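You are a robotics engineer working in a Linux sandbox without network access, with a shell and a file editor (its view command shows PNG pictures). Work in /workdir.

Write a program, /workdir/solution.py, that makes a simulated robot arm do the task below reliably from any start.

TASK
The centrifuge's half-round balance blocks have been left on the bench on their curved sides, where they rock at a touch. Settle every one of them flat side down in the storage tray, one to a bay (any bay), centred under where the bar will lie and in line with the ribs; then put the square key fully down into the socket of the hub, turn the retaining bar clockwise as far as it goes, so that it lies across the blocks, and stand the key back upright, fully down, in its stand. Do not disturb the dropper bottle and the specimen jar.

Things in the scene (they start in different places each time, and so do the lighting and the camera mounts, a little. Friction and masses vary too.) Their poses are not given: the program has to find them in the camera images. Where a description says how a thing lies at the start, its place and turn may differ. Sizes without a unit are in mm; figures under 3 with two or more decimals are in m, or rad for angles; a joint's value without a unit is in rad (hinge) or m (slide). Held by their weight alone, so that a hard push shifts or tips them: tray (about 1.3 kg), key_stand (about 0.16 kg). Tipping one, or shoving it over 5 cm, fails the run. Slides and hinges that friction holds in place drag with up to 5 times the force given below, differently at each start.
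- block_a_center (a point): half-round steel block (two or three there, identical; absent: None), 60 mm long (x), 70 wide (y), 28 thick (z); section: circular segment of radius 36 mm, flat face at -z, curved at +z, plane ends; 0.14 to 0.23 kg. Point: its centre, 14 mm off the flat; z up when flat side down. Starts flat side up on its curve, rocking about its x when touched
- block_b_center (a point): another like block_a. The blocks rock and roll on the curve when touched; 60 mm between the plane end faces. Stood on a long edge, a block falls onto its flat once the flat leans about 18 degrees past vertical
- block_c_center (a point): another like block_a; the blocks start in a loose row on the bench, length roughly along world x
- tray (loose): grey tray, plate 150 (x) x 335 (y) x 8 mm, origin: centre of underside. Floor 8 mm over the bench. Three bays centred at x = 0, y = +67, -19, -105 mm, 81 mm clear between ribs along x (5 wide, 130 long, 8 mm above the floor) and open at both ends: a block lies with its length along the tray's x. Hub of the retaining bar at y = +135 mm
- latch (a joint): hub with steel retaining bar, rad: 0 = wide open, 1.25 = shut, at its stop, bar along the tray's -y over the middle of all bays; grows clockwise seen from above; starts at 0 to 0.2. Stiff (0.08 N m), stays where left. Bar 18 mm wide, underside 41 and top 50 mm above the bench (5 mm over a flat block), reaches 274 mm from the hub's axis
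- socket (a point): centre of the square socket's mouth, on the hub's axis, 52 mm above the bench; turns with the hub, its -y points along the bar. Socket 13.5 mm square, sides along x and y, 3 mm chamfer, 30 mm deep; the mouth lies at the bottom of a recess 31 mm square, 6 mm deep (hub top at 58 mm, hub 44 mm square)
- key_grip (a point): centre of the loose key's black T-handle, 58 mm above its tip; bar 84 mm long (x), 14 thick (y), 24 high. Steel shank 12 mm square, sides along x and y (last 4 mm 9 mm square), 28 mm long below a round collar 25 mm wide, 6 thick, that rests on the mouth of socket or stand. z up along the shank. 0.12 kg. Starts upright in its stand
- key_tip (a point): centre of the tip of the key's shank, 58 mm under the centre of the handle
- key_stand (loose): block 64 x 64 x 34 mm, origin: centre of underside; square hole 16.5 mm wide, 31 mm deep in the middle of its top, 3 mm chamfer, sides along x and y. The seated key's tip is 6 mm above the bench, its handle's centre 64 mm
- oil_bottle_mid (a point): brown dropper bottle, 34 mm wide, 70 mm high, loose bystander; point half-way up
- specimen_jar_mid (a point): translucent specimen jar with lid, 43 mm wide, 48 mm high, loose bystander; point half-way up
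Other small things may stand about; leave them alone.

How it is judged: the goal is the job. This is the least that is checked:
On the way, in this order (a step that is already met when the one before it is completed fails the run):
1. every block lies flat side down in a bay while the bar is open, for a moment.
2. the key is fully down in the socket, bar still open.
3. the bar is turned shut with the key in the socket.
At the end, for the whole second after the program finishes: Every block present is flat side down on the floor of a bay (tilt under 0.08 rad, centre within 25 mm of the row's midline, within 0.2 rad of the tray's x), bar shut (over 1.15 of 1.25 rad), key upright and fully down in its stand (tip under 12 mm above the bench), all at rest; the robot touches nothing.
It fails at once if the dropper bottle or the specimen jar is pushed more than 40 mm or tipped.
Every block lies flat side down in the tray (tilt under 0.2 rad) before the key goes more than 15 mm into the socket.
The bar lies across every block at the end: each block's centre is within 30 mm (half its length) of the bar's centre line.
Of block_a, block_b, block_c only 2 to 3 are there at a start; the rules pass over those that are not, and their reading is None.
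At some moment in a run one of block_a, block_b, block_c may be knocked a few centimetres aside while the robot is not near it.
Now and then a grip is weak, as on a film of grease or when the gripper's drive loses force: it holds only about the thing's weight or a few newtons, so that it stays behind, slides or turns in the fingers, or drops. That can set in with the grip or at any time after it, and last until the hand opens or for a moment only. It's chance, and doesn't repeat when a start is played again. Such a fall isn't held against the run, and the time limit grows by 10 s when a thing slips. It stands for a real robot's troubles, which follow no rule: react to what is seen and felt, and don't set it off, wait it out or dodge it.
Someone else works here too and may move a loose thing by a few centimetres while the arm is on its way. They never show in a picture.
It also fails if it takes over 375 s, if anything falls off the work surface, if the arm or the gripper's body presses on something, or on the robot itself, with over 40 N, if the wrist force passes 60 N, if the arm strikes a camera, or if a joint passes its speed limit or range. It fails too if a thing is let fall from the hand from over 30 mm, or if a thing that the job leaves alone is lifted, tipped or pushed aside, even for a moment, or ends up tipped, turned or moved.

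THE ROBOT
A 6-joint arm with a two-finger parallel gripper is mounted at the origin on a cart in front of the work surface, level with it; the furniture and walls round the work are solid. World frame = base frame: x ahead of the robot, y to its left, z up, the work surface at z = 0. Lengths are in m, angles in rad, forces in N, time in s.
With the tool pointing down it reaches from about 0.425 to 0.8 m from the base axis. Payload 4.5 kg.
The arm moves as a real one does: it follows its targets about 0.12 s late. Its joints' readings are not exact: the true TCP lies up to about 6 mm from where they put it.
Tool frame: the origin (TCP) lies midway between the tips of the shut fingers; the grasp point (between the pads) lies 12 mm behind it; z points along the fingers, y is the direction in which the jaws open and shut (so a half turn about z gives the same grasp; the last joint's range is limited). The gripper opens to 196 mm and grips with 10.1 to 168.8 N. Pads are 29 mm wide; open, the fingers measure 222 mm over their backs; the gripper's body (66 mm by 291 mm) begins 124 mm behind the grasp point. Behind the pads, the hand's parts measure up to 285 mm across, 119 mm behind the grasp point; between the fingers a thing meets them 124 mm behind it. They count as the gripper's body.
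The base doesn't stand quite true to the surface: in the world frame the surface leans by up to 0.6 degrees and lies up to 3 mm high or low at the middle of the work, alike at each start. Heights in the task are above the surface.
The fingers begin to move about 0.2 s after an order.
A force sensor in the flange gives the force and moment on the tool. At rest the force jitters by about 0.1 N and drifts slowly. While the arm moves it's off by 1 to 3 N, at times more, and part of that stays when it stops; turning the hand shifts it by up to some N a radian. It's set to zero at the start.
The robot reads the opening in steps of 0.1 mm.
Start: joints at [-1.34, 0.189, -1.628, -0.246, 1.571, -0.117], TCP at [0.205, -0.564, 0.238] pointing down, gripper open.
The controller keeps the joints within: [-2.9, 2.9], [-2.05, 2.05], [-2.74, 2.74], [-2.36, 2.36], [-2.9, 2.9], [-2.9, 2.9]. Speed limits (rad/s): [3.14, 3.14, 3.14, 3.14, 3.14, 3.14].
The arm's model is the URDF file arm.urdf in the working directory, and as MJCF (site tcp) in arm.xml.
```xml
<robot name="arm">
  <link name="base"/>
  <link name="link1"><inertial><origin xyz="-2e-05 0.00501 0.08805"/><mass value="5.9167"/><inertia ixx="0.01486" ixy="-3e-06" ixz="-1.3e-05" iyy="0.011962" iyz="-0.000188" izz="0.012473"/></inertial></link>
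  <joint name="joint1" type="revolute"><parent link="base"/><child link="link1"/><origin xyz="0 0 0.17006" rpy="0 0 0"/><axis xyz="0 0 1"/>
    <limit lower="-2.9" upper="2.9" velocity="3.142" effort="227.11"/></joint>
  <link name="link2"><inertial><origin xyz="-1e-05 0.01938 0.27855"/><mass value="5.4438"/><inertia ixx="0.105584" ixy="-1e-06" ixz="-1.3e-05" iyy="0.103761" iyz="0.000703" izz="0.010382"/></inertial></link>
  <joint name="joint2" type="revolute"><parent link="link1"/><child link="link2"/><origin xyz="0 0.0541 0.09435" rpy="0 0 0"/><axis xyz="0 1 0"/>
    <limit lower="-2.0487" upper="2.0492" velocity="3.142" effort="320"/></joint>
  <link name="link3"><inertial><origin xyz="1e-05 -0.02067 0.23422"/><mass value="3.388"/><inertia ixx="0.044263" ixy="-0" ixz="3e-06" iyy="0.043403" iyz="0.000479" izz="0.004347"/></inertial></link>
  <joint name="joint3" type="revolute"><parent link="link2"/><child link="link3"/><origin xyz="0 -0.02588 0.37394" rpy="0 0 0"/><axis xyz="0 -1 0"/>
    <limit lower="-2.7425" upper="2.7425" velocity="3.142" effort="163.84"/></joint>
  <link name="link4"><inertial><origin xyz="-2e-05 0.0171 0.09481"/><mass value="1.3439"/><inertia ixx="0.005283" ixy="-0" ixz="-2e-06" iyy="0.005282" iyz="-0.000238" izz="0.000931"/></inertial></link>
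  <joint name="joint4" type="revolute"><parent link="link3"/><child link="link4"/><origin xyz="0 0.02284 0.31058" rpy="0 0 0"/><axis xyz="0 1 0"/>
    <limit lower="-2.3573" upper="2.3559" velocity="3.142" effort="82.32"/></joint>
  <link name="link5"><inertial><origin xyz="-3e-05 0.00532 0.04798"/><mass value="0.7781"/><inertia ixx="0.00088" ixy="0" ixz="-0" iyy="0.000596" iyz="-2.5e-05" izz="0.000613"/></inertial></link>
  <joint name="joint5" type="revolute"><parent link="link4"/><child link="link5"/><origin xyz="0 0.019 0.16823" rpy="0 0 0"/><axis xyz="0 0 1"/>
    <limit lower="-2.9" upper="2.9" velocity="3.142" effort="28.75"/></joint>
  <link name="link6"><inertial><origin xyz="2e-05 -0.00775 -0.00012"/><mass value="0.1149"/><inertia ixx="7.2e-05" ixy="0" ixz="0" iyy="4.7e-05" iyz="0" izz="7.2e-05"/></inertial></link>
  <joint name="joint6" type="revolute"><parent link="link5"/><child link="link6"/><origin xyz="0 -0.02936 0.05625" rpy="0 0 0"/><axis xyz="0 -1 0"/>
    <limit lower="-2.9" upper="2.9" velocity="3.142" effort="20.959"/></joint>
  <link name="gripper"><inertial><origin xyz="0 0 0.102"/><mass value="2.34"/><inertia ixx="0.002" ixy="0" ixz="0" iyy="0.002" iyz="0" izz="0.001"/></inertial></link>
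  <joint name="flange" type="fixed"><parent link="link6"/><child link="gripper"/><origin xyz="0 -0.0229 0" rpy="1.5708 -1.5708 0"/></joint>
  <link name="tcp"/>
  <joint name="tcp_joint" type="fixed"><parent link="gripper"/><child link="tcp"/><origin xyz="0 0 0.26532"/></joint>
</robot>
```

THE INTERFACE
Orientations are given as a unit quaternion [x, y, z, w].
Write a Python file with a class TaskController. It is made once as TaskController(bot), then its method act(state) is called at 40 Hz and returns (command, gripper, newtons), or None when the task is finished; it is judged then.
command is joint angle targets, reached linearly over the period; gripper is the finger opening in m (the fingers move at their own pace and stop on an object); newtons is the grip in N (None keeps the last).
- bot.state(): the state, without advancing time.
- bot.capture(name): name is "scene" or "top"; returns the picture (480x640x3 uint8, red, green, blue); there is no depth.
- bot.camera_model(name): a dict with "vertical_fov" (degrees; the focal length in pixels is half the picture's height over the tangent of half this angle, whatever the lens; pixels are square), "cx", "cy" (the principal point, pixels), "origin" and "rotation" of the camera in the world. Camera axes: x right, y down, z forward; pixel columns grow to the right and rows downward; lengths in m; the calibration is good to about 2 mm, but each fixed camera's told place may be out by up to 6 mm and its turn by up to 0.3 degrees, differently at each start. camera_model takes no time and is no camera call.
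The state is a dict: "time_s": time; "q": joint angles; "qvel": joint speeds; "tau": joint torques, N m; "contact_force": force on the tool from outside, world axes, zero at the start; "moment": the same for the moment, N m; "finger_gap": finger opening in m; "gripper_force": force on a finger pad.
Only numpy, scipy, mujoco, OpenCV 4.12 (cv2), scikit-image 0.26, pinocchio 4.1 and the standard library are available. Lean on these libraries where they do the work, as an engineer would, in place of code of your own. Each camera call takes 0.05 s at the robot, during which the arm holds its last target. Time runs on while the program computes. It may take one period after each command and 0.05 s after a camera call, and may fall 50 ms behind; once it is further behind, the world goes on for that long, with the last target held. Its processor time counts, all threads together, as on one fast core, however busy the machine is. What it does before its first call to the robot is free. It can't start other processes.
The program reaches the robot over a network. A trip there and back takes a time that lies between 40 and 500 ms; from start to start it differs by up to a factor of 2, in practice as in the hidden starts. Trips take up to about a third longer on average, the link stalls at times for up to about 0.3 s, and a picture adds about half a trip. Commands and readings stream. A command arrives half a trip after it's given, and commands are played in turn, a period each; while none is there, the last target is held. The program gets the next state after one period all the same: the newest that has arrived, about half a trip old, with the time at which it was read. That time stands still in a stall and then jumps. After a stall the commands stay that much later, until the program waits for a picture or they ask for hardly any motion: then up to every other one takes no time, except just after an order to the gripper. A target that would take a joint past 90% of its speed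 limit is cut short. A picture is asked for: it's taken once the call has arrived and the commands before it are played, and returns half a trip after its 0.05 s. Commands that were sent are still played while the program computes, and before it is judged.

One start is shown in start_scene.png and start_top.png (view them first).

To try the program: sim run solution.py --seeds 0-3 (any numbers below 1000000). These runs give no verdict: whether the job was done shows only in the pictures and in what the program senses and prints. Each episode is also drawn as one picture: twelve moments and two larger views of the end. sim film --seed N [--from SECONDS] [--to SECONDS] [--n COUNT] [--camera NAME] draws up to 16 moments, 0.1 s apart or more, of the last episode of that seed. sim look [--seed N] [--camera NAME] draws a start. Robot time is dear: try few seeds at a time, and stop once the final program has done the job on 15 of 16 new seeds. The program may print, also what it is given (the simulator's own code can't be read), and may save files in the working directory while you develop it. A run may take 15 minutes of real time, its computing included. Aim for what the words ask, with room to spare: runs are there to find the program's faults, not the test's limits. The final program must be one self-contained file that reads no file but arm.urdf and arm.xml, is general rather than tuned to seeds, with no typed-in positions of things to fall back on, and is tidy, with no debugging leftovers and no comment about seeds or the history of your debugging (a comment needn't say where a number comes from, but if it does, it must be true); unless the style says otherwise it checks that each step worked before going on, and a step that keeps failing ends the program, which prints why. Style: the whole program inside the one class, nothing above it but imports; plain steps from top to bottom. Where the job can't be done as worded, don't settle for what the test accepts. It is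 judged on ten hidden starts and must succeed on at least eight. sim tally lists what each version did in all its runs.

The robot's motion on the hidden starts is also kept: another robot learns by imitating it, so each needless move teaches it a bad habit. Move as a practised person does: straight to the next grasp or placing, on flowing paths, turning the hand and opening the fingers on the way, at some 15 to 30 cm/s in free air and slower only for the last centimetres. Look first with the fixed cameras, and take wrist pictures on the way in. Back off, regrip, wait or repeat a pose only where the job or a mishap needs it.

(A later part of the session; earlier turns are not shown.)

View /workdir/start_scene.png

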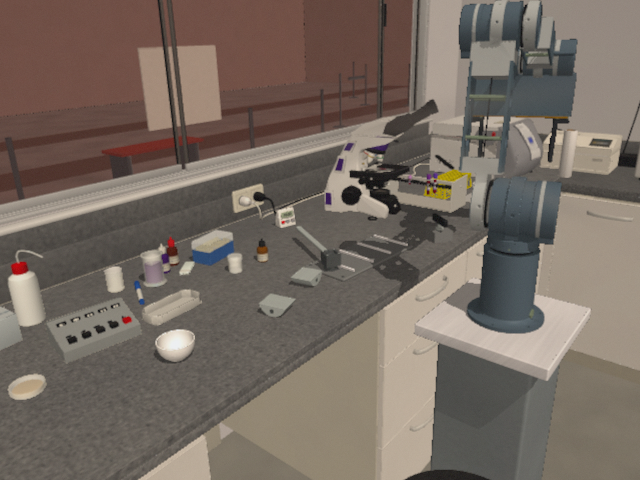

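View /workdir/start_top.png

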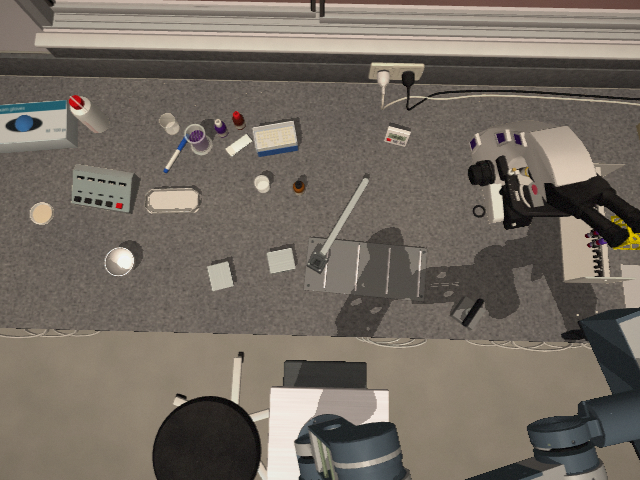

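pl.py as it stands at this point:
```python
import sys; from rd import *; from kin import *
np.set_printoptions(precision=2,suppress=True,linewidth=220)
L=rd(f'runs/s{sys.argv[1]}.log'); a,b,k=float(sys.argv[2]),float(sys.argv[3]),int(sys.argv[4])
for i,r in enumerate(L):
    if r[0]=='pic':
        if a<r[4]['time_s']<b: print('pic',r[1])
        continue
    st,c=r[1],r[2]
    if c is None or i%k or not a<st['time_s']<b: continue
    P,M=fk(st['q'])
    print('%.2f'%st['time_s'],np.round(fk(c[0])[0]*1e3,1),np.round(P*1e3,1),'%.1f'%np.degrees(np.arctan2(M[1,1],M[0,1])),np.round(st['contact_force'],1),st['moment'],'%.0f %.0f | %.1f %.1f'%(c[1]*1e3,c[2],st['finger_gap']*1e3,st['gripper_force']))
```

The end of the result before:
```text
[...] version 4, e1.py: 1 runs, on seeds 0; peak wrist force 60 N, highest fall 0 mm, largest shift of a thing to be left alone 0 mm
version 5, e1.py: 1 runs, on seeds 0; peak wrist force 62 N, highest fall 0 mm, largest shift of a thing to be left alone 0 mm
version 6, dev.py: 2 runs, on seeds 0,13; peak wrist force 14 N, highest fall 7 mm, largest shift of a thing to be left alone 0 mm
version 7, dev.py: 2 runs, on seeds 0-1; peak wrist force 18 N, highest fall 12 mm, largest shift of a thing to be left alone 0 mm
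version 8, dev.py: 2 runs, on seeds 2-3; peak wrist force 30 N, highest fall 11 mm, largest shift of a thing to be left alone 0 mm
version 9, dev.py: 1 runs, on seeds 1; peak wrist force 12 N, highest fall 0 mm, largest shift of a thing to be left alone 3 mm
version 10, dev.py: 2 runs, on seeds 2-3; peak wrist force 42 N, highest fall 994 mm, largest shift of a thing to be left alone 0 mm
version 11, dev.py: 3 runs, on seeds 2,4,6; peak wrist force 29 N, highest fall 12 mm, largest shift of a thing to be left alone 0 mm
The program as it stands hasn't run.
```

```bash
cd /workdir && grep -n "seed 6" -A200 out.txt | grep -vE "route|track|shading|ribs|plan" | head -90; cat rd.py rp.py pv.py
```

```text
211:seed 6: ran (124.28 s, 3.21 s of it while the program computed)
212-  peaks (forces smoothed over 0.04 s; joint_speed as a share of its limit): {'wrist_N': 29.11, 'joint_speed': 0.6}; upsets: ['block_a knocked at 40.1 s']
213-  printed:
214-    0.0 p0 LOG runs/r29367598.log
218-    5.3 p3    hand False [-2.25  4.  ] [-2.25  4.  ] 0.77 0.29
224-    5.3 p4 scene flat up [-0.5     0.      5.6343] 0.68 0.68 0.76
227-    11.4 p5    hand False [-2.5 -2. ] [-2.5 -2. ] 0.53 0.65
231-    16.5 p6    hand True [7.3795 2.8672] [9.75 4.  ] 0.73 0.41
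237-    20.9 p7    hand True [2.8264 2.4254] [1.75 1.75] 0.71 0.72
243-    20.9 p8 scene flat up [  0.5      0.25   -11.3112] 0.38 0.38 0.63
248-    26.8 p9    hand False [ 2.6563 -0.023 ] [ 0.75 -0.75] 0.75 0.58
254-    32.2 p10    hand False [0.7012 1.6984] [-0.75  1.75] 0.56 0.69
258-    36.2 p11    hand True [6.4196 3.9807] [1.25 0.75] 0.75 0.37
260-    38.5 p11 vantage [-0.015  0.     0.   ]
262-    40.2 p12    hand True [ 4.6688 -0.0702] [-0.25 -0.  ] 0.67 0.68
268-    40.2 p13 scene key [ 0.25   -0.75   35.2284] 0.77 0.77 0.76
270-    44.5 p14    hand True [3.4103 4.0564] [0.25 0.  ] 0.76 0.67
274-    46.5 p14 depth -0.7 [ 0.5023 -0.0548 -2.2814] [-1.3215  0.1095  4.1864]
275-    51.4 p14 dropped [-1.7973  2.3818 -3.3228] [ 0.5884 -0.5636  1.1098]
276-    52.6 p14 depth 3.2 [-1.155   2.3186 -6.2428] [-1.2493 -0.2804  4.4638]
277-    55.5 p14 dropped [-4.0437  0.879  -7.3919] [1.4565 2.6402 0.3827]
278-    57.7 p14 depth 27.1 [ -3.3331   1.244  -30.1227] [-0.8978  0.725   6.3623]
279-    61.5 p14 turned 1.4288485568563791 due 1.0550000000000002 drag 0.5623311371433699 0.06639619443713135 0.013936 False
280-    61.7 p14 shut_bar: the bar's stop was not felt
282-    66.2 p15 key found [0.6778 0.0206 4.4316] 0.7620745872193039 0.018
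304-    66.2 p15 vantage [0. 0. 0.]
306-    70.7 p16    hand True [4.6537 2.9487] [ 1.5 -1. ] 0.75 0.36
312-    70.7 p17 scene key [  6.0437  -5.185  146.7848] 0.78 0.78 0.70
313-    76.8 p17 turned 1.620220140610518 due 1.2500000000000002 drag 1.0997459847621187 0.23895245202095083 0.013936 False
314-    77.0 p17 shut_bar: the bar's stop was not felt
316-    81.5 p18 key found [0.6786 0.0214 2.8846] 0.7133843548639626 0.018
335-    86.0 p19    hand True [3.677  3.4703] [ 0.25 -0.25] 0.72 0.72
339-    86.0 p20 scene key [ 5.4099 -3.3255 23.4856] 0.78 0.78 0.69
340-    91.9 p20 turned 1.6276454667457112 due 1.2500000000000002 drag 1.0318374342491374 0.08442582473241521 0.013936 False
341-    92.1 p20 shut_bar: the bar's stop was not felt
343-    96.6 p21 key found [0.68   0.0235 1.2292] 0.7583293262489699 0.018
365-    96.6 p21 vantage [0. 0. 0.]
367-    101.1 p22    hand True [4.4355 3.4459] [ 1.   -0.25] 0.74 0.43
373-    101.1 p23 scene key [  6.2354  -5.452  164.399 ] 0.77 0.77 0.73
374-    107.2 p23 turned 1.6191669581174937 due 1.2550000000000001 drag 0.7726627790154293 0.22921562709294172 0.013936 False
375-    107.5 p23 shut_bar: the bar's stop was not felt
377-    112.0 p24 key found [0.6804 0.0243 2.8927] 0.7216766096594234 0.018
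396-    116.5 p25    hand True [3.3126 2.9075] [-0.25 -0.75] 0.73 0.72
400-    116.5 p26 scene key [ 6.0357 -3.7631 17.6142] 0.78 0.78 0.68
401-    122.5 p26 turned 1.6237683043943427 due 1.2500000000000002 drag 1.0637386712131216 0.09615107057495755 0.013936 False
402-    122.7 p26 shut_bar: the bar's stop was not felt
403-    122.7 p26 Stopped: shut_bar failed 5 times
404-seed 2 drawn, picture: /workdir/pics/film_51_2.png
405-seed 4 drawn, picture: /workdir/pics/film_51_4.png
406:seed 6 drawn, picture: /workdir/pics/film_51_6.png
407-3 run
import pickle
def rd(f):
    L=[];f=open(f,'rb')
    while 1:
        try: L.append(pickle.load(f))
        except Exception: return L
from rd import *; from lib import *; from solution import TaskController as T
import solution
np.set_printoptions(precision=2,suppress=True,linewidth=200)
class RB:
    def __init__(s,seed): s.P=[r for r in rd(f'runs/s{seed}.log') if r[0]=='pic']; s.k=0
    def state(s): return s.P[0][4]
    def capture(s,n): s.k+=1; s.cur=s.P[s.k-1]; return s.cur[2]
    def camera_model(s,n): return s.cur[3]
def start(seed):
    b=RB(seed); t=T(b); t.first_survey(); return t,b
def view(t,b,k):
    r=b.P[k-1]; b.k=k-1; t.q=r[5]; t.state=r[4]; return t.look(r[1])
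def draw(t,v,items,c,txt='',size=(110,84),f=5):
    u=np.rint(t.project(v,np.array([[c[0],c[1],.02]]))[0]); im=cv2.resize(cv2.getRectSubPix(v.image,size,(float(u[0])-.5,float(u[1])-.5)),None,fx=f,fy=f,interpolation=cv2.INTER_CUBIC)
    for parts,pose in items:
        for p in t.project(v,t.place(t.outline(v,parts,pose)[0],pose)):
            x,y=((p-u+np.array(size)/2+.5)*f-.5).astype(int); im[max(y,0):y+2,max(x,0):x+2]=(255,0,0)
    cv2.putText(im,txt,(4,14),0,.5,(255,255,0)); return im
def sheet(ims,n=3):
    while len(ims)%n: ims.append(ims[0]*0)
    cv2.imwrite('o0.png',np.vstack([np.hstack(ims[j:j+n]) for j in range(0,len(ims),n)])[...,::-1])
import sys
from rd import *; from lib import *
# pv.py seed:pic:x:y ... crops round a world point
ims=[]
for a in sys.argv[1:]:
    s,k,x,y=a.split(':'); P=[r for r in rd(f'runs/s{s}.log') if r[0]=='pic']; r=P[int(k)-1]
    u,v=proj(r[3],[float(x),float(y),.03]); im=cv2.resize(cv2.getRectSubPix(r[2],(130,100),(int(u),int(v))),None,fx=4,fy=4,interpolation=cv2.INTER_CUBIC)
    cv2.putText(im,a,(4,14),0,.5,(255,255,0)); ims.append(im)
while len(ims)%3: ims.append(ims[0]*0)
cv2.imwrite('o0.png',np.vstack([np.hstack(ims[j:j+3]) for j in range(0,len(ims),3)])[...,::-1])
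```

```bash
cd /workdir && python3 pl.py 6 57.3 62 3; echo; python3 pl.py 6 72 77 5
```

```bash
cd /workdir && sim film --seed 6 --from 57.5 --to 62 --n 12 --camera top
```

```text
57.31 [674.6  18.8  75.6] [674.2  18.4  81.3] -122.1 [0.2 1.9 0.3] [ 0.5  -0.97 -0.07] 2 10 | 13.9 10.1
57.38 [674.6  18.8  74.9] [674.2  18.5  79.8] -122.1 [ 0.3  1.5 -0.2] [ 0.43 -0.96 -0.08] 2 10 | 13.9 10.1
57.46 [674.6  18.8  74.2] [674.3  18.5  78.8] -122.1 [-0.2  1.2 -0.4] [ 0.37 -0.86 -0.07] 2 10 | 13.9 10.1
57.54 [674.7  18.8  73.5] [674.3  18.5  77.9] -122.1 [-0.3  1.4  0.4] [ 0.32 -0.74 -0.07] 2 10 | 13.9 10.1
57.60 [674.7  18.8  72.9] [674.3  18.5  77.3] -122.1 [-0.5  1.1 -0.1] [ 0.3  -0.69 -0.06] 2 10 | 13.9 10.1
57.67 [674.7  18.8  72.2] [674.5  18.5  76.9] -122.1 [-4.   1.6  5.1] [ 0.26  0.28 -0.06] 2 10 | 13.9 10.1
57.76 [674.7  18.8  73.5] [675.1  18.4  76.9] -122.1 [-5.5  0.8 10.2] [ 0.16  0.81 -0.05] 2 10 | 13.9 10.1
57.83 [674.7  18.8  76.5] [675.5  18.3  76.8] -122.1 [-6.2  1.  12.9] [ 0.15  1.03 -0.06] 2 10 | 13.9 10.1
57.91 [674.7  18.8  76.9] [676.   18.3  76.7] -122.1 [-8.9  0.9 17.6] [ 0.18  1.84 -0.07] 2 10 | 13.9 10.1
57.99 [674.7  18.8  76.9] [676.3  18.2  76.6] -122.1 [-10.2   0.3  20. ] [ 0.05  2.1  -0.08] 2 10 | 13.9 10.1
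58.06 [674.7  18.8  76.9] [676.6  18.   76.3] -122.1 [-10.4   0.1  21.1] [-0.09  2.05 -0.09] 2 25 | 13.9 10.1
58.12 [674.7  18.8  76.9] [676.8  17.9  76. ] -122.1 [-9.7  0.1 20.7] [-0.19  1.91 -0.08] 2 25 | 13.9 10.1
58.21 [674.7  18.8  76.9] [676.8  17.9  75.9] -122.1 [-7.8 -0.  20.4] [-0.23  1.27 -0.09] 2 25 | 13.9 10.1
58.29 [674.7  18.8  76.9] [675.8  18.   76. ] -122.1 [-1.2  0.3  6.9] [-0.13 -0.5  -0.06] 2 25 | 13.9 10.1
58.37 [674.7  18.8  76.9] [675.1  18.   76. ] -122.1 [1.4 0.7 3.3] [ 0.18 -1.31 -0.09] 2 25 | 13.9 25.0
58.40 [674.7  18.8  76.9] [675.   18.1  76. ] -122.1 [1.5 0.9 3.2] [ 0.15 -1.31 -0.08] 2 25 | 13.9 25.0
58.50 [674.7  18.8  76.9] [674.7  18.1  76. ] -122.5 [1.1 0.2 2.4] [-0.15 -1.31 -0.05] 2 25 | 13.9 25.0
58.58 [674.7  18.8  76.9] [674.4  18.1  76. ] -123.8 [ 1.1 -1.3  1.6] [-0.35 -1.29 -0.02] 2 25 | 13.9 25.0
58.65 [674.7  18.8  76.9] [674.4  18.2  76. ] -125.3 [1.7 0.4 1.8] [-0.23 -1.28 -0.02] 2 25 | 13.9 25.0
58.72 [674.7  18.8  76.9] [674.4  18.3  76. ] -127.5 [ 1.7 -1.3  1.3] [-0.15 -1.28  0.  ] 2 25 | 13.9 25.0
58.82 [674.7  18.8  76.9] [674.4  18.4  76. ] -131.9 [1.8 0.1 0.6] [ 0.04 -1.3   0.01] 2 25 | 13.9 25.0
58.89 [674.7  18.8  76.9] [674.4  18.5  76. ] -135.6 [3.6 0.8 0.3] [ 0.05 -1.6   0.21] 2 25 | 13.9 25.0
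58.96 [674.7  18.8  76.9] [674.4  18.5  76. ] -138.9 [2.8 0.3 1. ] [ 0.08 -1.59  0.15] 2 25 | 13.9 25.0
59.02 [674.7  18.8  76.9] [674.4  18.6  76. ] -142.4 [3.  0.9 1.4] [ 0.15 -1.32  0.32] 2 25 | 13.9 25.0
59.12 [674.7  18.8  76.9] [674.4  18.7  76. ] -147.0 [ 3.8  1.6 -0.2] [ 0.11 -1.58  0.68] 2 25 | 13.9 25.1
59.17 [674.7  18.8  76.9] [674.4  18.7  76. ] -149.5 [ 4.8  0.1 -1.1] [ 0.07 -1.71  0.82] 2 25 | 14.1 25.3
59.22 [674.7  18.8  76.9] [674.4  18.8  76. ] -152.1 [4.1 1.6 0.8] [ 0.14 -1.37  0.89] 2 25 | 14.3 25.8
59.30 [674.7  18.8  76.9] [674.4  18.9  76. ] -156.4 [3.6 1.3 1.2] [ 0.22 -1.31  1.01] 2 25 | 14.7 26.5
59.40 [674.7  18.8  76.9] [674.4  19.1  76. ] -161.5 [3.8 2.8 3. ] [ 0.37 -0.94  0.97] 2 25 | 15.3 26.8
59.43 [674.7  18.8  76.9] [674.4  19.1  76. ] -163.3 [3.8 2.5 2.1] [ 0.34 -1.2   0.97] 2 25 | 15.3 26.8
59.52 [674.7  18.8  76.9] [674.4  19.1  76. ] -167.5 [5.5 1.2 1.3] [ 0.37 -1.59  0.88] 2 25 | 15.1 26.5
59.63 [674.7  18.8  76.9] [674.4  19.1  76.1] -173.6 [5.8 0.6 0.4] [ 0.35 -1.47  0.38] 2 25 | 14.3 24.7
59.69 [674.7  18.8  76.9] [674.4  19.1  76.1] -176.6 [6.3 0.4 1.4] [ 0.32 -1.43  0.3 ] 2 25 | 14.3 24.6
59.77 [674.7  18.8  76.9] [674.4  19.1  76.1] 179.6 [6.1 0.8 1.1] [ 0.27 -1.38  0.18] 2 25 | 14.2 24.4
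59.87 [674.7  18.8  76.9] [674.4  19.   76.1] 176.4 [ 4.9 -1.4  1.7] [-0.36 -1.05 -0.13] 2 25 | 13.9 25.0
59.93 [674.7  18.8  76.9] [674.4  19.   76.1] 174.7 [ 4.8 -2.1  2.3] [-0.38 -0.94 -0.27] 2 25 | 13.9 25.0
60.00 [674.7  18.8  76.9] [674.4  19.   76.1] 173.4 [ 5.6 -1.6  2. ] [-0.44 -1.   -0.26] 2 25 | 13.9 25.0
60.07 [674.7  18.8  76.9] [674.3  19.   76.1] 172.4 [ 2.8 -1.3  3.2] [-0.21 -0.37 -0.37] 2 25 | 13.9 25.0
60.17 [674.7  18.8  76.9] [674.2  19.   76.1] 171.2 [ 4.5 -1.3  1. ] [-0.2  -0.9  -0.18] 2 25 | 13.9 25.0
60.23 [674.7  18.8  76.9] [674.2  19.   76.1] 170.4 [ 4.4 -1.8 -0. ] [-0.18 -0.88 -0.14] 2 25 | 13.9 25.0
60.32 [674.7  18.8  76.9] [674.2  19.   76.1] 169.5 [ 4.5 -1.5 -1.4] [-0.22 -0.85 -0.12] 2 25 | 13.9 25.0
60.37 [674.7  18.8  76.9] [674.1  19.   76.1] 168.9 [ 4.7 -2.1 -2. ] [-0.26 -0.85 -0.08] 2 25 | 13.9 25.0
60.46 [674.7  18.8  76.9] [674.1  19.   76.2] 167.8 [ 4.4 -1.8 -2.9] [-0.28 -0.82 -0.07] 2 25 | 13.9 25.0
60.54 [674.7  18.8  76.9] [674.2  19.   76.3] 166.9 [ 4.2 -2.4 -2.2] [-0.26 -0.61 -0.05] 2 25 | 13.9 25.0
60.61 [674.7  18.8  76.9] [674.2  19.   76.4] 166.1 [ 3.2 -1.7 -1.4] [-0.09 -0.34 -0.04] 2 25 | 13.9 25.0
60.67 [674.7  18.8  76.9] [674.2  19.   76.4] 165.3 [ 2.1 -1.5 -1.5] [-0.04 -0.1  -0.01] 2 25 | 13.9 24.9
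60.77 [674.7  18.8  76.9] [674.2  18.9  76.5] 164.3 [ 1.6 -1.6 -1.4] [-0.06 -0.05 -0.02] 2 25 | 13.9 24.9
60.83 [674.7  18.8  76.9] [674.3  18.9  76.5] 163.6 [ 2.3 -2.2 -0.9] [-0.06 -0.07 -0.04] 2 25 | 13.9 24.9
60.88 [674.7  18.8  76.9] [674.4  18.9  76.6] 162.9 [ 2.3 -1.4 -1.5] [-0.07 -0.06 -0.04] 2 25 | 13.9 24.9
60.98 [674.7  18.8  76.9] [674.4  18.8  76.7] 161.8 [ 2.1 -1.8 -1.4] [-0.07 -0.06 -0.04] 2 25 | 13.9 24.9
61.03 [674.7  18.8  76.9] [674.5  18.8  76.7] 161.2 [ 2.4 -2.  -1.2] [-0.06 -0.06 -0.02] 2 25 | 13.9 24.9
61.10 [674.7  18.8  76.9] [674.5  18.8  76.7] 160.4 [ 2.6 -2.4 -1.5] [-0.08 -0.06 -0.03] 2 25 | 13.9 24.9
61.20 [674.7  18.8  76.9] [674.5  18.8  76.8] 159.3 [ 2.4 -2.1 -0.8] [-0.07 -0.06 -0.03] 2 25 | 13.9 24.9
61.27 [674.7  18.8  76.9] [674.5  18.8  76.8] 158.5 [ 2.  -1.9 -1.2] [-0.05 -0.07 -0.04] 2 25 | 13.9 24.9
61.35 [674.7  18.8  76.9] [674.5  18.8  76.8] 157.6 [ 1.7 -2.  -1. ] [-0.07 -0.05 -0.03] 2 25 | 13.9 24.9
61.43 [674.7  18.8  76.9] [674.5  18.8  76.8] 156.6 [ 1.9 -2.2 -0.7] [-0.08 -0.05 -0.03] 2 25 | 13.9 24.9
61.51 [674.7  18.8  76.9] [674.5  18.8  76.8] 155.8 [ 1.7 -1.9 -1.3] [-0.07 -0.07 -0.04] 2 30 | 13.9 24.9
61.58 [674.7  18.8  76.9] [674.5  18.8  76.8] 155.0 [ 2.  -2.2 -1. ] [-0.08 -0.06 -0.03] 2 30 | 13.9 24.9
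61.66 [674.7  18.8  76.9] [674.5  18.8  76.8] 154.0 [ 2.4 -2.5 -1.2] [-0.07 -0.05 -0.03] 2 30 | 13.9 24.9
61.73 [674.7  18.8  76.9] [674.6  18.8  76.8] 153.2 [ 1.9 -2.  -0.9] [-0.06 -0.06 -0.05] 50 30 | 13.9 24.9
61.78 [674.7  18.8  76.9] [674.6  18.8  76.8] 152.6 [ 2.6 -2.2 -0.5] [-0.07 -0.06 -0.04] 50 30 | 13.8 29.9
61.88 [674.7  18.8  76.9] [674.6  18.8  76.8] 152.2 [ 2.  -2.2 -1.4] [-0.06 -0.01 -0.08] 50 30 | 13.8 29.9
61.96 [674.7  18.8  76.9] [674.6  18.8  76.8] 155.9 [ 2.1 -2.3 -0.9] [-0.07 -0.06 -0.05] 50 30 | 13.8 29.9

72.03 [676.3  18.5  86.3] [676.1  18.2 109.9] -16.1 [-5.7 -6.6  0.2] [-0.2   0.15 -0.3 ] 50 30 | 50.0 0.0
72.15 [676.3  18.5  77.6] [676.9  18.3 106.3] -16.1 [-5.6 -6.2  2.4] [-0.22  0.13 -0.32] 50 30 | 50.0 0.0
72.26 [676.3  18.5  76. ] [676.4  18.4  97.3] -16.1 [-6.  -5.6 -0.3] [-0.2  0.2 -0.3] 50 30 | 50.0 0.0
72.40 [676.3  18.5  76. ] [676.3  18.5  86.5] -16.1 [-5.8 -6.  -0. ] [-0.2   0.15 -0.3 ] 2 30 | 50.0 0.0
72.52 [676.3  18.5  76. ] [676.   18.5  78.6] -16.1 [-5.5 -5.9 -0.5] [-0.2   0.18 -0.3 ] 2 30 | 50.0 0.0
72.64 [676.3  18.5  76. ] [676.1  18.5  76.2] -16.1 [-5.8 -6.3  0.4] [-0.21  0.15 -0.3 ] 2 30 | 50.0 0.0
72.77 [676.3  18.5  76. ] [676.4  18.5  76.2] -16.1 [-5.4 -6.4  0.3] [-0.2   0.16 -0.3 ] 2 30 | 50.0 0.0
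72.89 [676.3  18.5  76. ] [676.4  18.5  76.2] -16.1 [-6.  -6.3  0.5] [-0.21  0.15 -0.29] 2 30 | 33.0 0.0
73.02 [676.3  18.5  76. ] [676.3  18.7  76.1] -16.1 [-7.7 -6.1  2.6] [-0.16  0.77 -0.32] 2 30 | 13.9 29.8
73.13 [676.3  18.5  76. ] [676.3  18.7  76.1] -16.1 [-7.4 -5.9  2.4] [-0.17  0.78 -0.31] 2 25 | 13.9 29.8
73.28 [676.3  18.5  76. ] [676.3  18.7  76.1] -16.1 [-7.7 -6.4  2.8] [-0.2   0.76 -0.31] 2 25 | 13.9 29.8
73.40 [676.3  18.5  76. ] [676.3  18.7  76.1] -16.1 [-7.4 -6.1  2.6] [-0.18  0.78 -0.3 ] 2 25 | 13.9 29.8
73.51 [676.3  18.5  76. ] [676.3  18.7  76.1] -16.2 [-7.4 -5.6  2.2] [-0.11  0.65 -0.29] 2 25 | 14.1 24.8
73.65 [676.3  18.5  76. ] [676.3  18.7  76.1] -17.9 [-7.1 -5.2  2.5] [ 0.03  0.28 -0.28] 2 25 | 14.1 24.8
73.74 [676.3  18.5  76. ] [676.4  18.7  76.1] -20.4 [-5.6 -5.4  2. ] [-0.06  0.09 -0.27] 2 25 | 14.1 24.7
73.90 [676.3  18.5  76. ] [676.4  18.7  76. ] -26.2 [-5.9 -5.8  2.5] [-0.25  0.28 -0.26] 2 25 | 14.1 24.8
74.03 [676.3  18.5  76. ] [676.4  18.5  76. ] -32.2 [-9.2 -7.4  3. ] [-0.81  1.08 -0.09] 2 25 | 13.9 24.8
74.09 [676.3  18.5  76. ] [676.4  18.4  76. ] -35.5 [-8.1 -7.2  1.9] [-0.92  0.85 -0.07] 2 25 | 13.9 24.7
74.25 [676.3  18.5  76. ] [676.3  18.2  76. ] -43.7 [-8.4 -6.5  1.3] [-1.08  0.64 -0.09] 2 25 | 13.9 24.7
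74.38 [676.3  18.5  76. ] [676.3  18.1  76. ] -49.9 [-7.4 -7.3  0.9] [-1.21  0.62 -0.05] 2 25 | 13.9 24.7
74.52 [676.3  18.5  76. ] [676.3  18.1  76. ] -56.5 [-9.1 -4.5  1. ] [-0.67  1.11  0.38] 2 25 | 14.1 25.0
74.65 [676.3  18.5  76. ] [676.3  18.2  76. ] -63.3 [-7.8 -3.8  2. ] [-0.53  0.87  0.71] 2 25 | 14.5 26.0
74.77 [676.3  18.5  76. ] [676.4  18.3  76. ] -69.3 [-5.3 -2.2  0.7] [-0.34  0.02  0.8 ] 2 25 | 15.1 26.6
74.88 [676.3  18.5  76. ] [676.3  18.3  76. ] -75.3 [-6.3 -3.5  0.9] [-0.66  0.37  0.8 ] 2 25 | 15.1 26.7
75.03 [676.3  18.5  76. ] [676.3  18.2  76. ] -82.6 [-5.7 -4.1  1.8] [-1.04  0.42  0.48] 2 25 | 14.6 25.2
75.15 [676.3  18.5  76. ] [676.3  18.1  76. ] -87.7 [-6.4 -3.8  1.7] [-1.14  0.66  0.13] 2 25 | 14.2 24.5
75.26 [676.3  18.5  76. ] [676.3  18.   76. ] -90.6 [-3.8 -4.3 -0.4] [-1.21 -0.32 -0.18] 2 25 | 13.9 25.1
75.38 [676.3  18.5  76. ] [676.4  18.   76. ] -92.7 [-4.3 -4.2  1.2] [-1.24 -0.1  -0.17] 2 25 | 13.9 24.9
75.52 [676.3  18.5  76. ] [676.4  18.   76. ] -94.4 [-4.9 -5.1  1.2] [-1.41 -0.03 -0.43] 2 25 | 13.9 24.9
75.63 [676.3  18.5  76. ] [676.4  18.   76. ] -95.8 [-4.4 -4.8  1.8] [-1.5  -0.01 -0.33] 2 25 | 13.9 25.0
75.75 [676.3  18.5  76. ] [676.4  18.   76. ] -97.1 [-4.7 -5.5  0.3] [-1.63  0.14 -0.3 ] 2 25 | 13.9 25.0
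75.86 [676.3  18.5  76. ] [676.4  18.2  76. ] -98.3 [-6.9 -5.7  3. ] [-1.8   0.88 -0.3 ] 2 25 | 13.9 25.0
76.03 [676.3  18.5  76. ] [676.4  18.2  76. ] -100.2 [-6.9 -5.8  2.7] [-1.83  0.91 -0.2 ] 2 25 | 13.9 25.0
76.14 [676.3  18.5  76. ] [676.3  18.2  76. ] -101.6 [-6.8 -6.   2.8] [-1.87  0.96 -0.15] 2 25 | 13.9 25.0
76.24 [676.3  18.5  76. ] [676.3  18.2  76. ] -102.7 [-6.7 -6.   3.2] [-1.83  0.94 -0.11] 2 25 | 13.9 25.0
76.39 [676.3  18.5  76. ] [676.3  18.2  76. ] -104.4 [-6.5 -4.   3. ] [-1.45  0.99 -0.09] 2 25 | 13.9 25.0
76.52 [676.3  18.5  76. ] [676.3  18.3  76. ] -105.8 [-6.8 -4.8  3.6] [-1.39  1.03 -0.09] 2 25 | 13.9 25.0
76.62 [676.3  18.5  76. ] [676.3  18.3  76. ] -107.1 [-6.8 -4.6  3.5] [-1.37  1.   -0.1 ] 2 25 | 13.9 25.0
76.76 [676.3  18.5  76. ] [676.3  18.4  76. ] -108.6 [-7.  -3.6  4.5] [-1.36  0.97 -0.09] 2 25 | 13.9 25.0
76.90 [676.3  18.5  76. ] [676.3  18.5  76. ] -110.3 [-5.9 -4.4  4.6] [-1.32  0.93 -0.07] 2 30 | 13.9 25.0
```

```text
picture: /workdir/pics/part_0_6.png
```

View /workdir/pics/part_0_6.png

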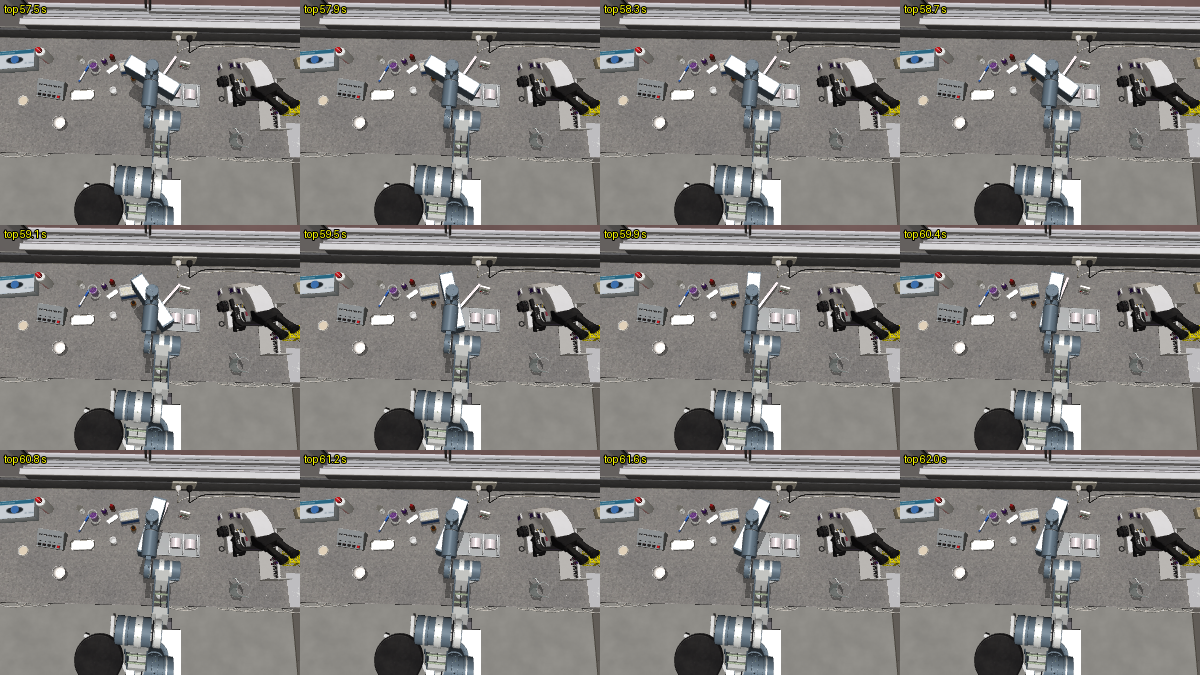

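```bash
cd /workdir && sim film --seed 6 --from 59.4 --to 59.5 --n 1 --camera top; sim film --seed 6 --from 59.4 --to 59.5 --n 1 --camera scene; sim film --help; ls -t pics | head; sim look --help
```

```text
picture: /workdir/pics/part_1_6.png
picture: /workdir/pics/part_2_6.png
usage: sim film [-h] [--seed SEED] [--from START] [--to STOP] [--n N]
                [--camera CAMERA]

options:
  -h, --help       show this help message and exit
  --seed SEED
  --from START
  --to STOP
  --n N
  --camera CAMERA
part_2_6.png
part_1_6.png
part_0_6.png
film_51_6.png
film_51_4.png
film_51_2.png
film_48_3.png
film_48_2.png
film_46_1.png
film_45_3.png
usage: sim look [-h] [--seed SEED] [--camera CAMERA]

options:
  -h, --help       show this help message and exit
  --seed SEED
  --camera CAMERA
```

View /workdir/pics/part_1_6.png

View /workdir/pics/part_2_6.png

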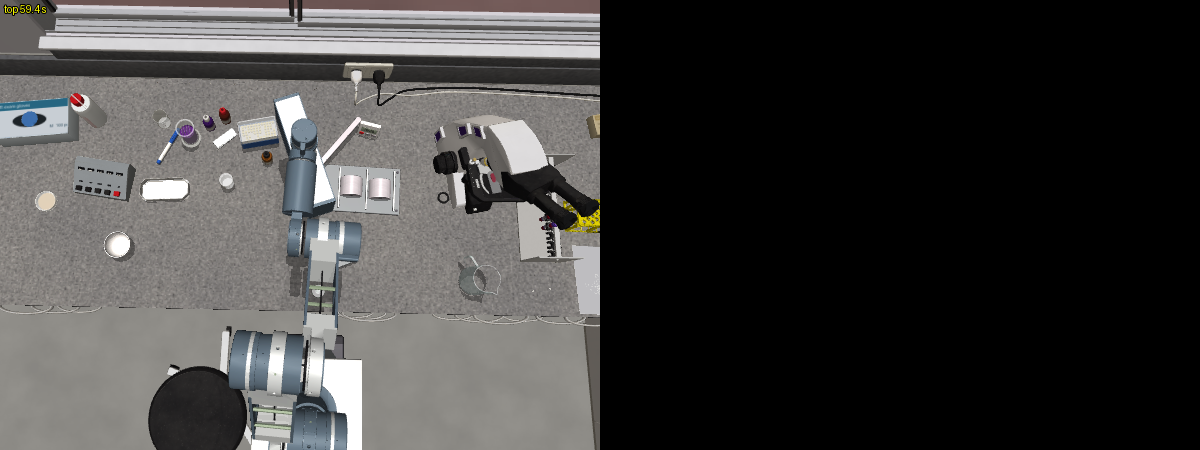

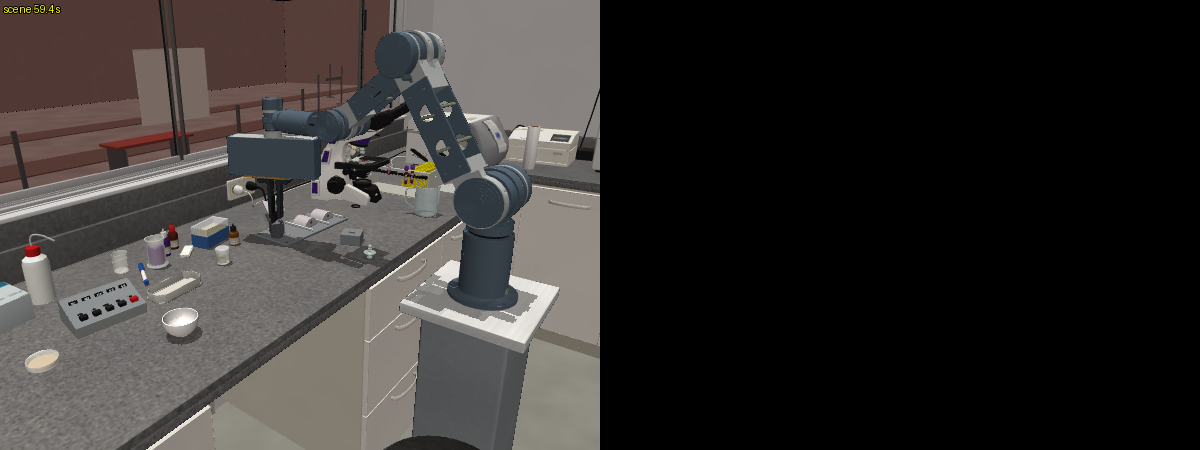

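```bash
cd /workdir && cat off.py lib.py; ls data; python3 pv.py 6:1:0.86:-0.17 6:2:0.86:-0.17 4:1:0.86:-0.17 2:1:0.86:-0.17 2:2:0.86:-0.17 3:1:0.86:-0.17
```

View /workdir/o0.png

```text
from lib import *; import sys,time
from solution import TaskController as T
np.set_printoptions(precision=3,suppress=True,linewidth=200)
class B:
    def __init__(s,i): s.d=load(i)
    def state(s): return dict(s.d['st'])
    def capture(s,n): return s.d[n]
    def camera_model(s,n): return s.d[n+'_m']
if __name__=='__main__':
  ims=[]
  for i in range(16):
    t=T(B(i)); t0=time.time(); t.first_survey(); t1=time.time()
    assert np.allclose(np.linalg.det(t.hand(.3,.5)),1)
    print('seed',i,'%.2f'%(t1-t0),t.tray.pose,t.tray.bar,t.key.pose,'bias',t.tray.bias,t.key.bias,t.blocks[0].bias)
    ims.append(np.clip(t.obstacles(.009)[::-1,::-1]*2500,0,255))
    for b in t.blocks:
        t0=time.time(); p=t.plan_turn(b)
        if p is None: print('NONE',b.pose)
    print('%.3f'%(time.time()-t0))
  cv2.imwrite('o0.png',np.vstack([np.hstack(ims[j:j+4]) for j in range(0,16,4)]))
import numpy as np, cv2, pickle
from scipy.spatial.transform import Rotation as R
def load(i): return pickle.load(open(f'data/s{i}.pkl','rb'))
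def proj(m,P):
    f=240/np.tan(np.radians(m['vertical_fov'])/2)
    c=(np.asarray(P)-m['origin'])@R.from_quat(m['rotation']).as_matrix()
    return np.stack([m['cx']+f*c[...,0]/c[...,2],m['cy']+f*c[...,1]/c[...,2]],-1)
def ortho(img,m,z,x0=.3,x1=.9,y0=-.55,y1=.65,res=.001):
    X,Y=np.meshgrid(np.arange(x1,x0,-res),np.arange(y1,y0,-res),indexing='ij')
    uv=proj(m,np.stack([X,Y,0*X+z],-1)).astype(np.float32)
    return cv2.remap(img,uv[...,0],uv[...,1],cv2.INTER_CUBIC)
s0.pkl
s1.pkl
s10.pkl
s11.pkl
s12.pkl
s13.pkl
s14.pkl
s15.pkl
s2.pkl
s3.pkl
s4.pkl
s5.pkl
s6.pkl
s7.pkl
s8.pkl
s9.pkl
```

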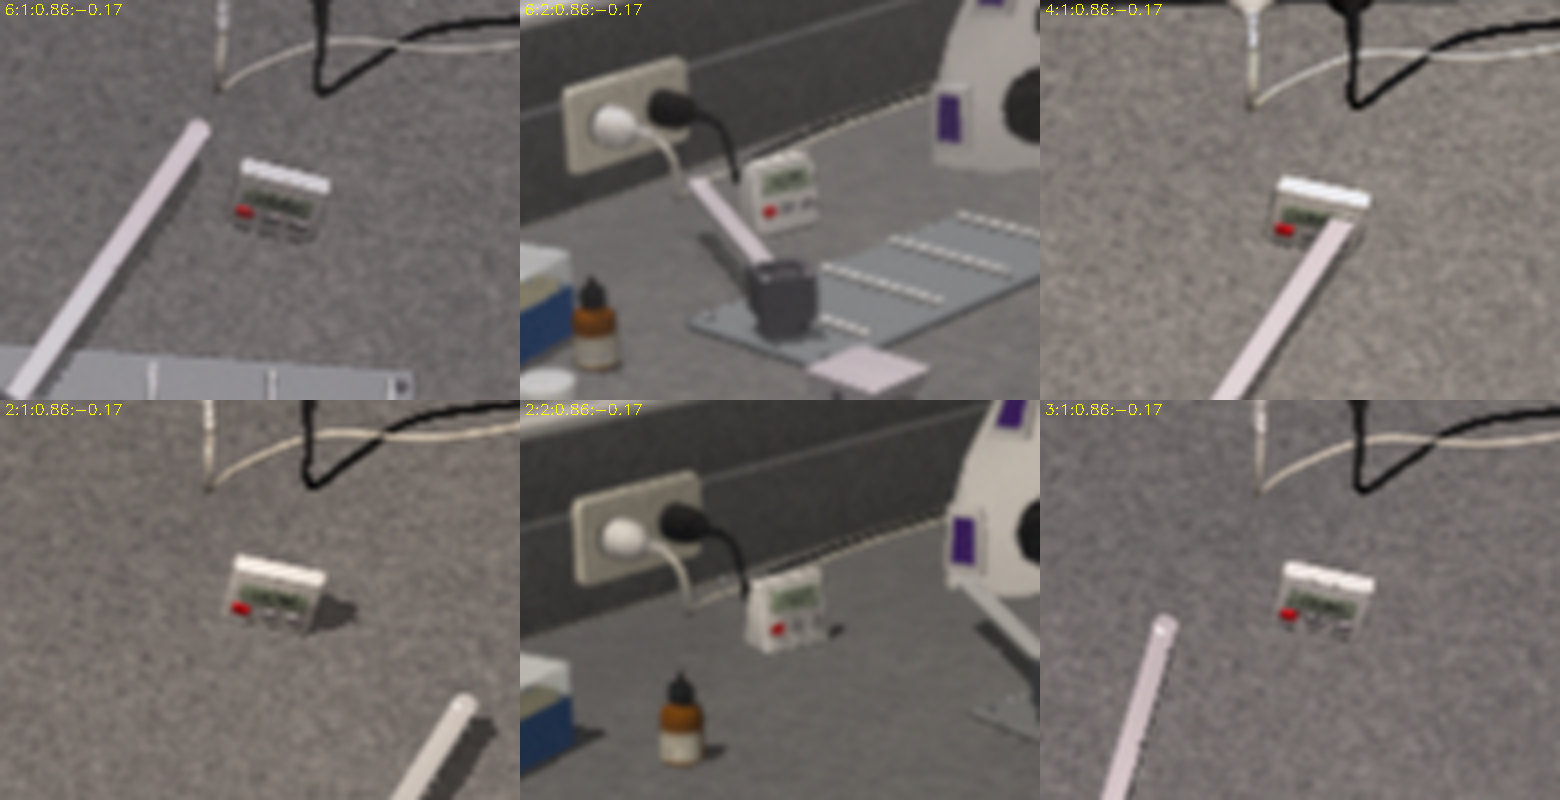

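```bash
cd /workdir && cat > t3.py <<'E'
from off import *
ims=[]
for i in range(16):
    t=T(B(i)); t.first_survey()
    hub=t.socket()[:2]; 
    im=ortho(t.bot.d['top'],t.bot.d['top_m'],.045,.75,.95,-.3,-.05,.0006)
    px=lambda p:(int((-.05-p[1])/.0006),int((.95-p[0])/.0006))
    a=t.tray.pose[2]+np.linspace(0,t.tray.bar,100)
    for x in a: cv2.circle(im,px(hub+.274*np.array([np.sin(x),-np.cos(x)])),1,(255,0,0))
    cv2.putText(im,str(i),(4,14),0,.5,(255,255,0)); ims.append(im)
    c=np.array([.862,-.165]); d=c-hub
    print(i,hub,'yaw %.2f bar %.2f'%(t.tray.pose[2],t.tray.bar),'dist %.3f'%np.hypot(*d),'ang from shut %.2f'%(np.arctan2(d[0],-d[1])-t.tray.pose[2]))
cv2.imwrite('o0.png',np.vstack([np.hstack(ims[j:j+4]) for j in range(0,16,4)])[...,::-1])
E
python3 t3.py | grep -v -E "track|plan"
```

View /workdir/o0.png

```text
0 [0.687 0.039] yaw -0.19 bar 1.08 dist 0.269 ang from shut 0.90
1 [0.617 0.046] yaw 0.18 bar 1.19 dist 0.324 ang from shut 0.68
2 [ 0.55  -0.157] yaw -0.17 bar 1.13 dist 0.312 ang from shut 1.71
3 [0.582 0.009] yaw 0.03 bar 1.24 dist 0.330 ang from shut 0.98
4 [ 0.634 -0.05 ] yaw -0.17 bar 1.12 dist 0.256 ang from shut 1.27
5 [ 0.623 -0.036] yaw -0.09 bar 1.24 dist 0.272 ang from shut 1.16
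6 [0.681 0.02 ] yaw -0.05 bar 1.06 dist 0.259 ang from shut 0.82
7 [ 0.623 -0.031] yaw -0.11 bar 1.19 dist 0.274 ang from shut 1.17
8 [ 0.49  -0.088] yaw 0.11 bar 1.08 dist 0.380 ang from shut 1.25
9 [ 0.668 -0.04 ] yaw 0.11 bar 1.11 dist 0.230 ang from shut 0.89
10 [ 0.637 -0.064] yaw -0.14 bar 1.15 dist 0.246 ang from shut 1.29
11 [ 0.506 -0.169] yaw -0.19 bar 1.22 dist 0.356 ang from shut 1.77
12 [0.602 0.046] yaw -0.13 bar 1.18 dist 0.335 ang from shut 1.02
13 [ 0.633 -0.032] yaw -0.10 bar 1.24 dist 0.265 ang from shut 1.14
14 [ 0.475 -0.138] yaw 0.14 bar 1.13 dist 0.388 ang from shut 1.36
15 [ 0.633 -0.034] yaw -0.18 bar 1.13 dist 0.264 ang from shut 1.23
```

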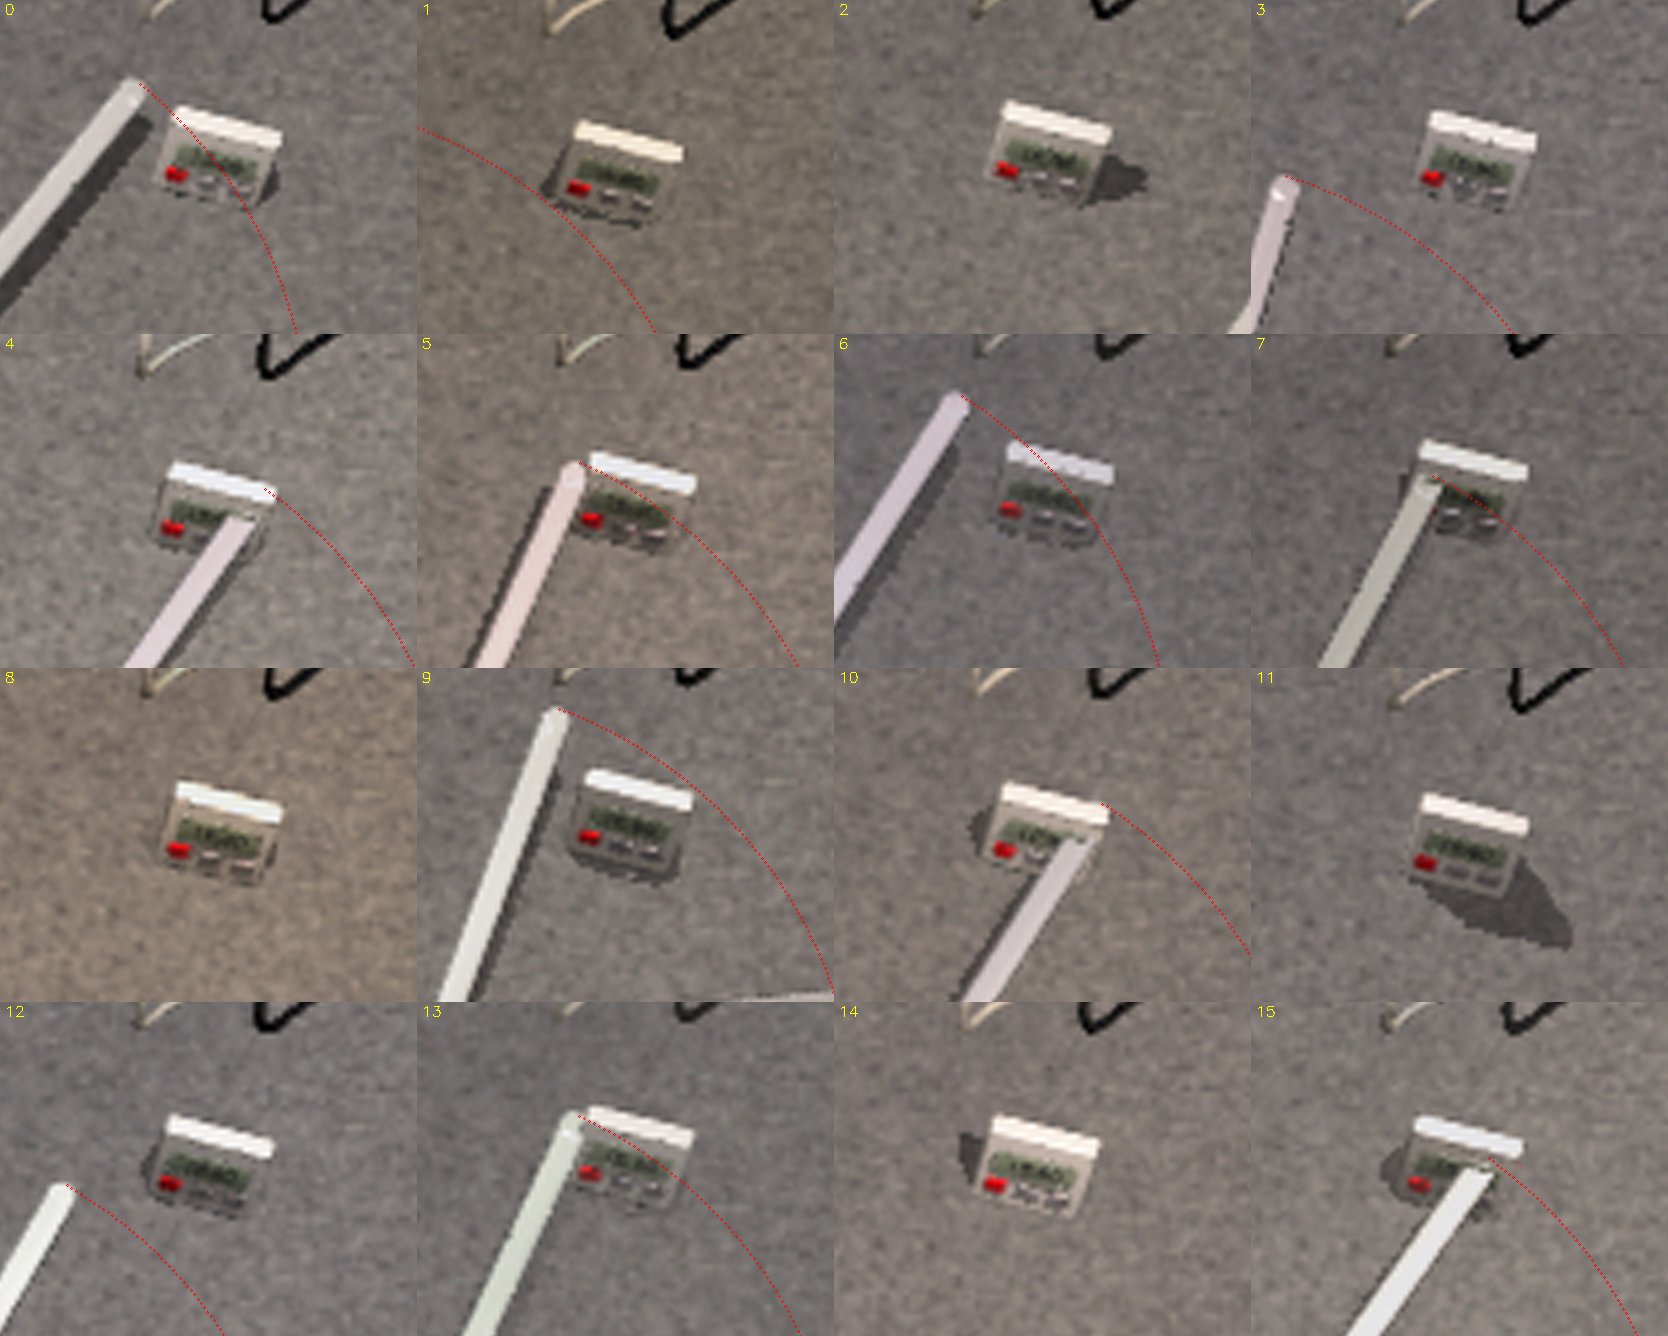

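```bash
cd /workdir && ls -la runs pics | head -60; cat > tq.py <<'E'
import sys; from rd import *; import numpy as np
for s in sys.argv[1:]:
    L=[r for r in rd(f'runs/s{s}.log') if r[0]=='st' and r[2] is not None]
    print('seed',s,L[-1][1]['time_s'])
    prev=None
    for i,r in enumerate(L[1:]):
        st,c=r[1],r[2]; d=np.array(c[0])-np.array(L[i][2][0])
        if abs(d[:5]).max()<1e-4 and d[5]>1e-3 and i%4==0: print('%.1f %.2f %.2f %.1f'%(st['time_s'],st['q'][5],st['moment'][2],st['finger_gap']*1e3),np.round(st['contact_force'],1))
E
python3 tq.py 0 13 4
```

```text
pics:
total 13944
drwxr-xr-x 2 agent agent   4096 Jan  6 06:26 .
drwxr-xr-x 5 agent agent   4096 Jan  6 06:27 ..
-rw-r--r-- 1 agent agent 843131 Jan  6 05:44 film_38_0.png
-rw-r--r-- 1 agent agent 843914 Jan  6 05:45 film_39_0.png
-rw-r--r-- 1 agent agent 901109 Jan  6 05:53 film_41_0.png
-rw-r--r-- 1 agent agent 895221 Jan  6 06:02 film_43_0.png
-rw-r--r-- 1 agent agent 918159 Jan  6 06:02 film_43_1.png
-rw-r--r-- 1 agent agent 942877 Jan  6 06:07 film_45_2.png
-rw-r--r-- 1 agent agent 896883 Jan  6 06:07 film_45_3.png
-rw-r--r-- 1 agent agent 861160 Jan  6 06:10 film_46_1.png
-rw-r--r-- 1 agent agent 961108 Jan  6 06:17 film_48_2.png
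-rw-r--r-- 1 agent agent 906656 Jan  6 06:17 film_48_3.png
-rw-r--r-- 1 agent agent 959134 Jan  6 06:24 film_51_2.png
-rw-r--r-- 1 agent agent 999647 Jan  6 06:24 film_51_4.png
-rw-r--r-- 1 agent agent 981046 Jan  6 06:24 film_51_6.png
-rw-r--r-- 1 agent agent 438887 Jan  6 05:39 look_1.png
-rw-r--r-- 1 agent agent 481044 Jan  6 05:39 look_2.png
-rw-r--r-- 1 agent agent 444052 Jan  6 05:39 look_3.png
-rw-r--r-- 1 agent agent 356863 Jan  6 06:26 part_0_6.png
-rw-r--r-- 1 agent agent 324674 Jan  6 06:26 part_1_6.png
-rw-r--r-- 1 agent agent 268611 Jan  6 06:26 part_2_6.png

runs:
total 96012
drwxr-xr-x 2 agent agent     4096 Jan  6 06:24 .
drwxr-xr-x 5 agent agent     4096 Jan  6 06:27 ..
-rw-r--r-- 1 agent agent 11980393 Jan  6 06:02 s0.log
-rw-r--r-- 1 agent agent  7516524 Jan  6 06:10 s1.log
-rw-r--r-- 1 agent agent  1845100 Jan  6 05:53 s13.log
-rw-r--r-- 1 agent agent 17369516 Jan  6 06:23 s2.log
-rw-r--r-- 1 agent agent 15277348 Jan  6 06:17 s3.log
-rw-r--r-- 1 agent agent 17392846 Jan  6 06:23 s4.log
-rw-r--r-- 1 agent agent 26904485 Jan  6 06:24 s6.log
seed 0 37.725
Traceback (most recent call last):
  File "/workdir/tq.py", line 4, in <module>
    print('seed',s,L[-1][1]['time_s'])
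                   ~^^^^
IndexError: list index out of range
```

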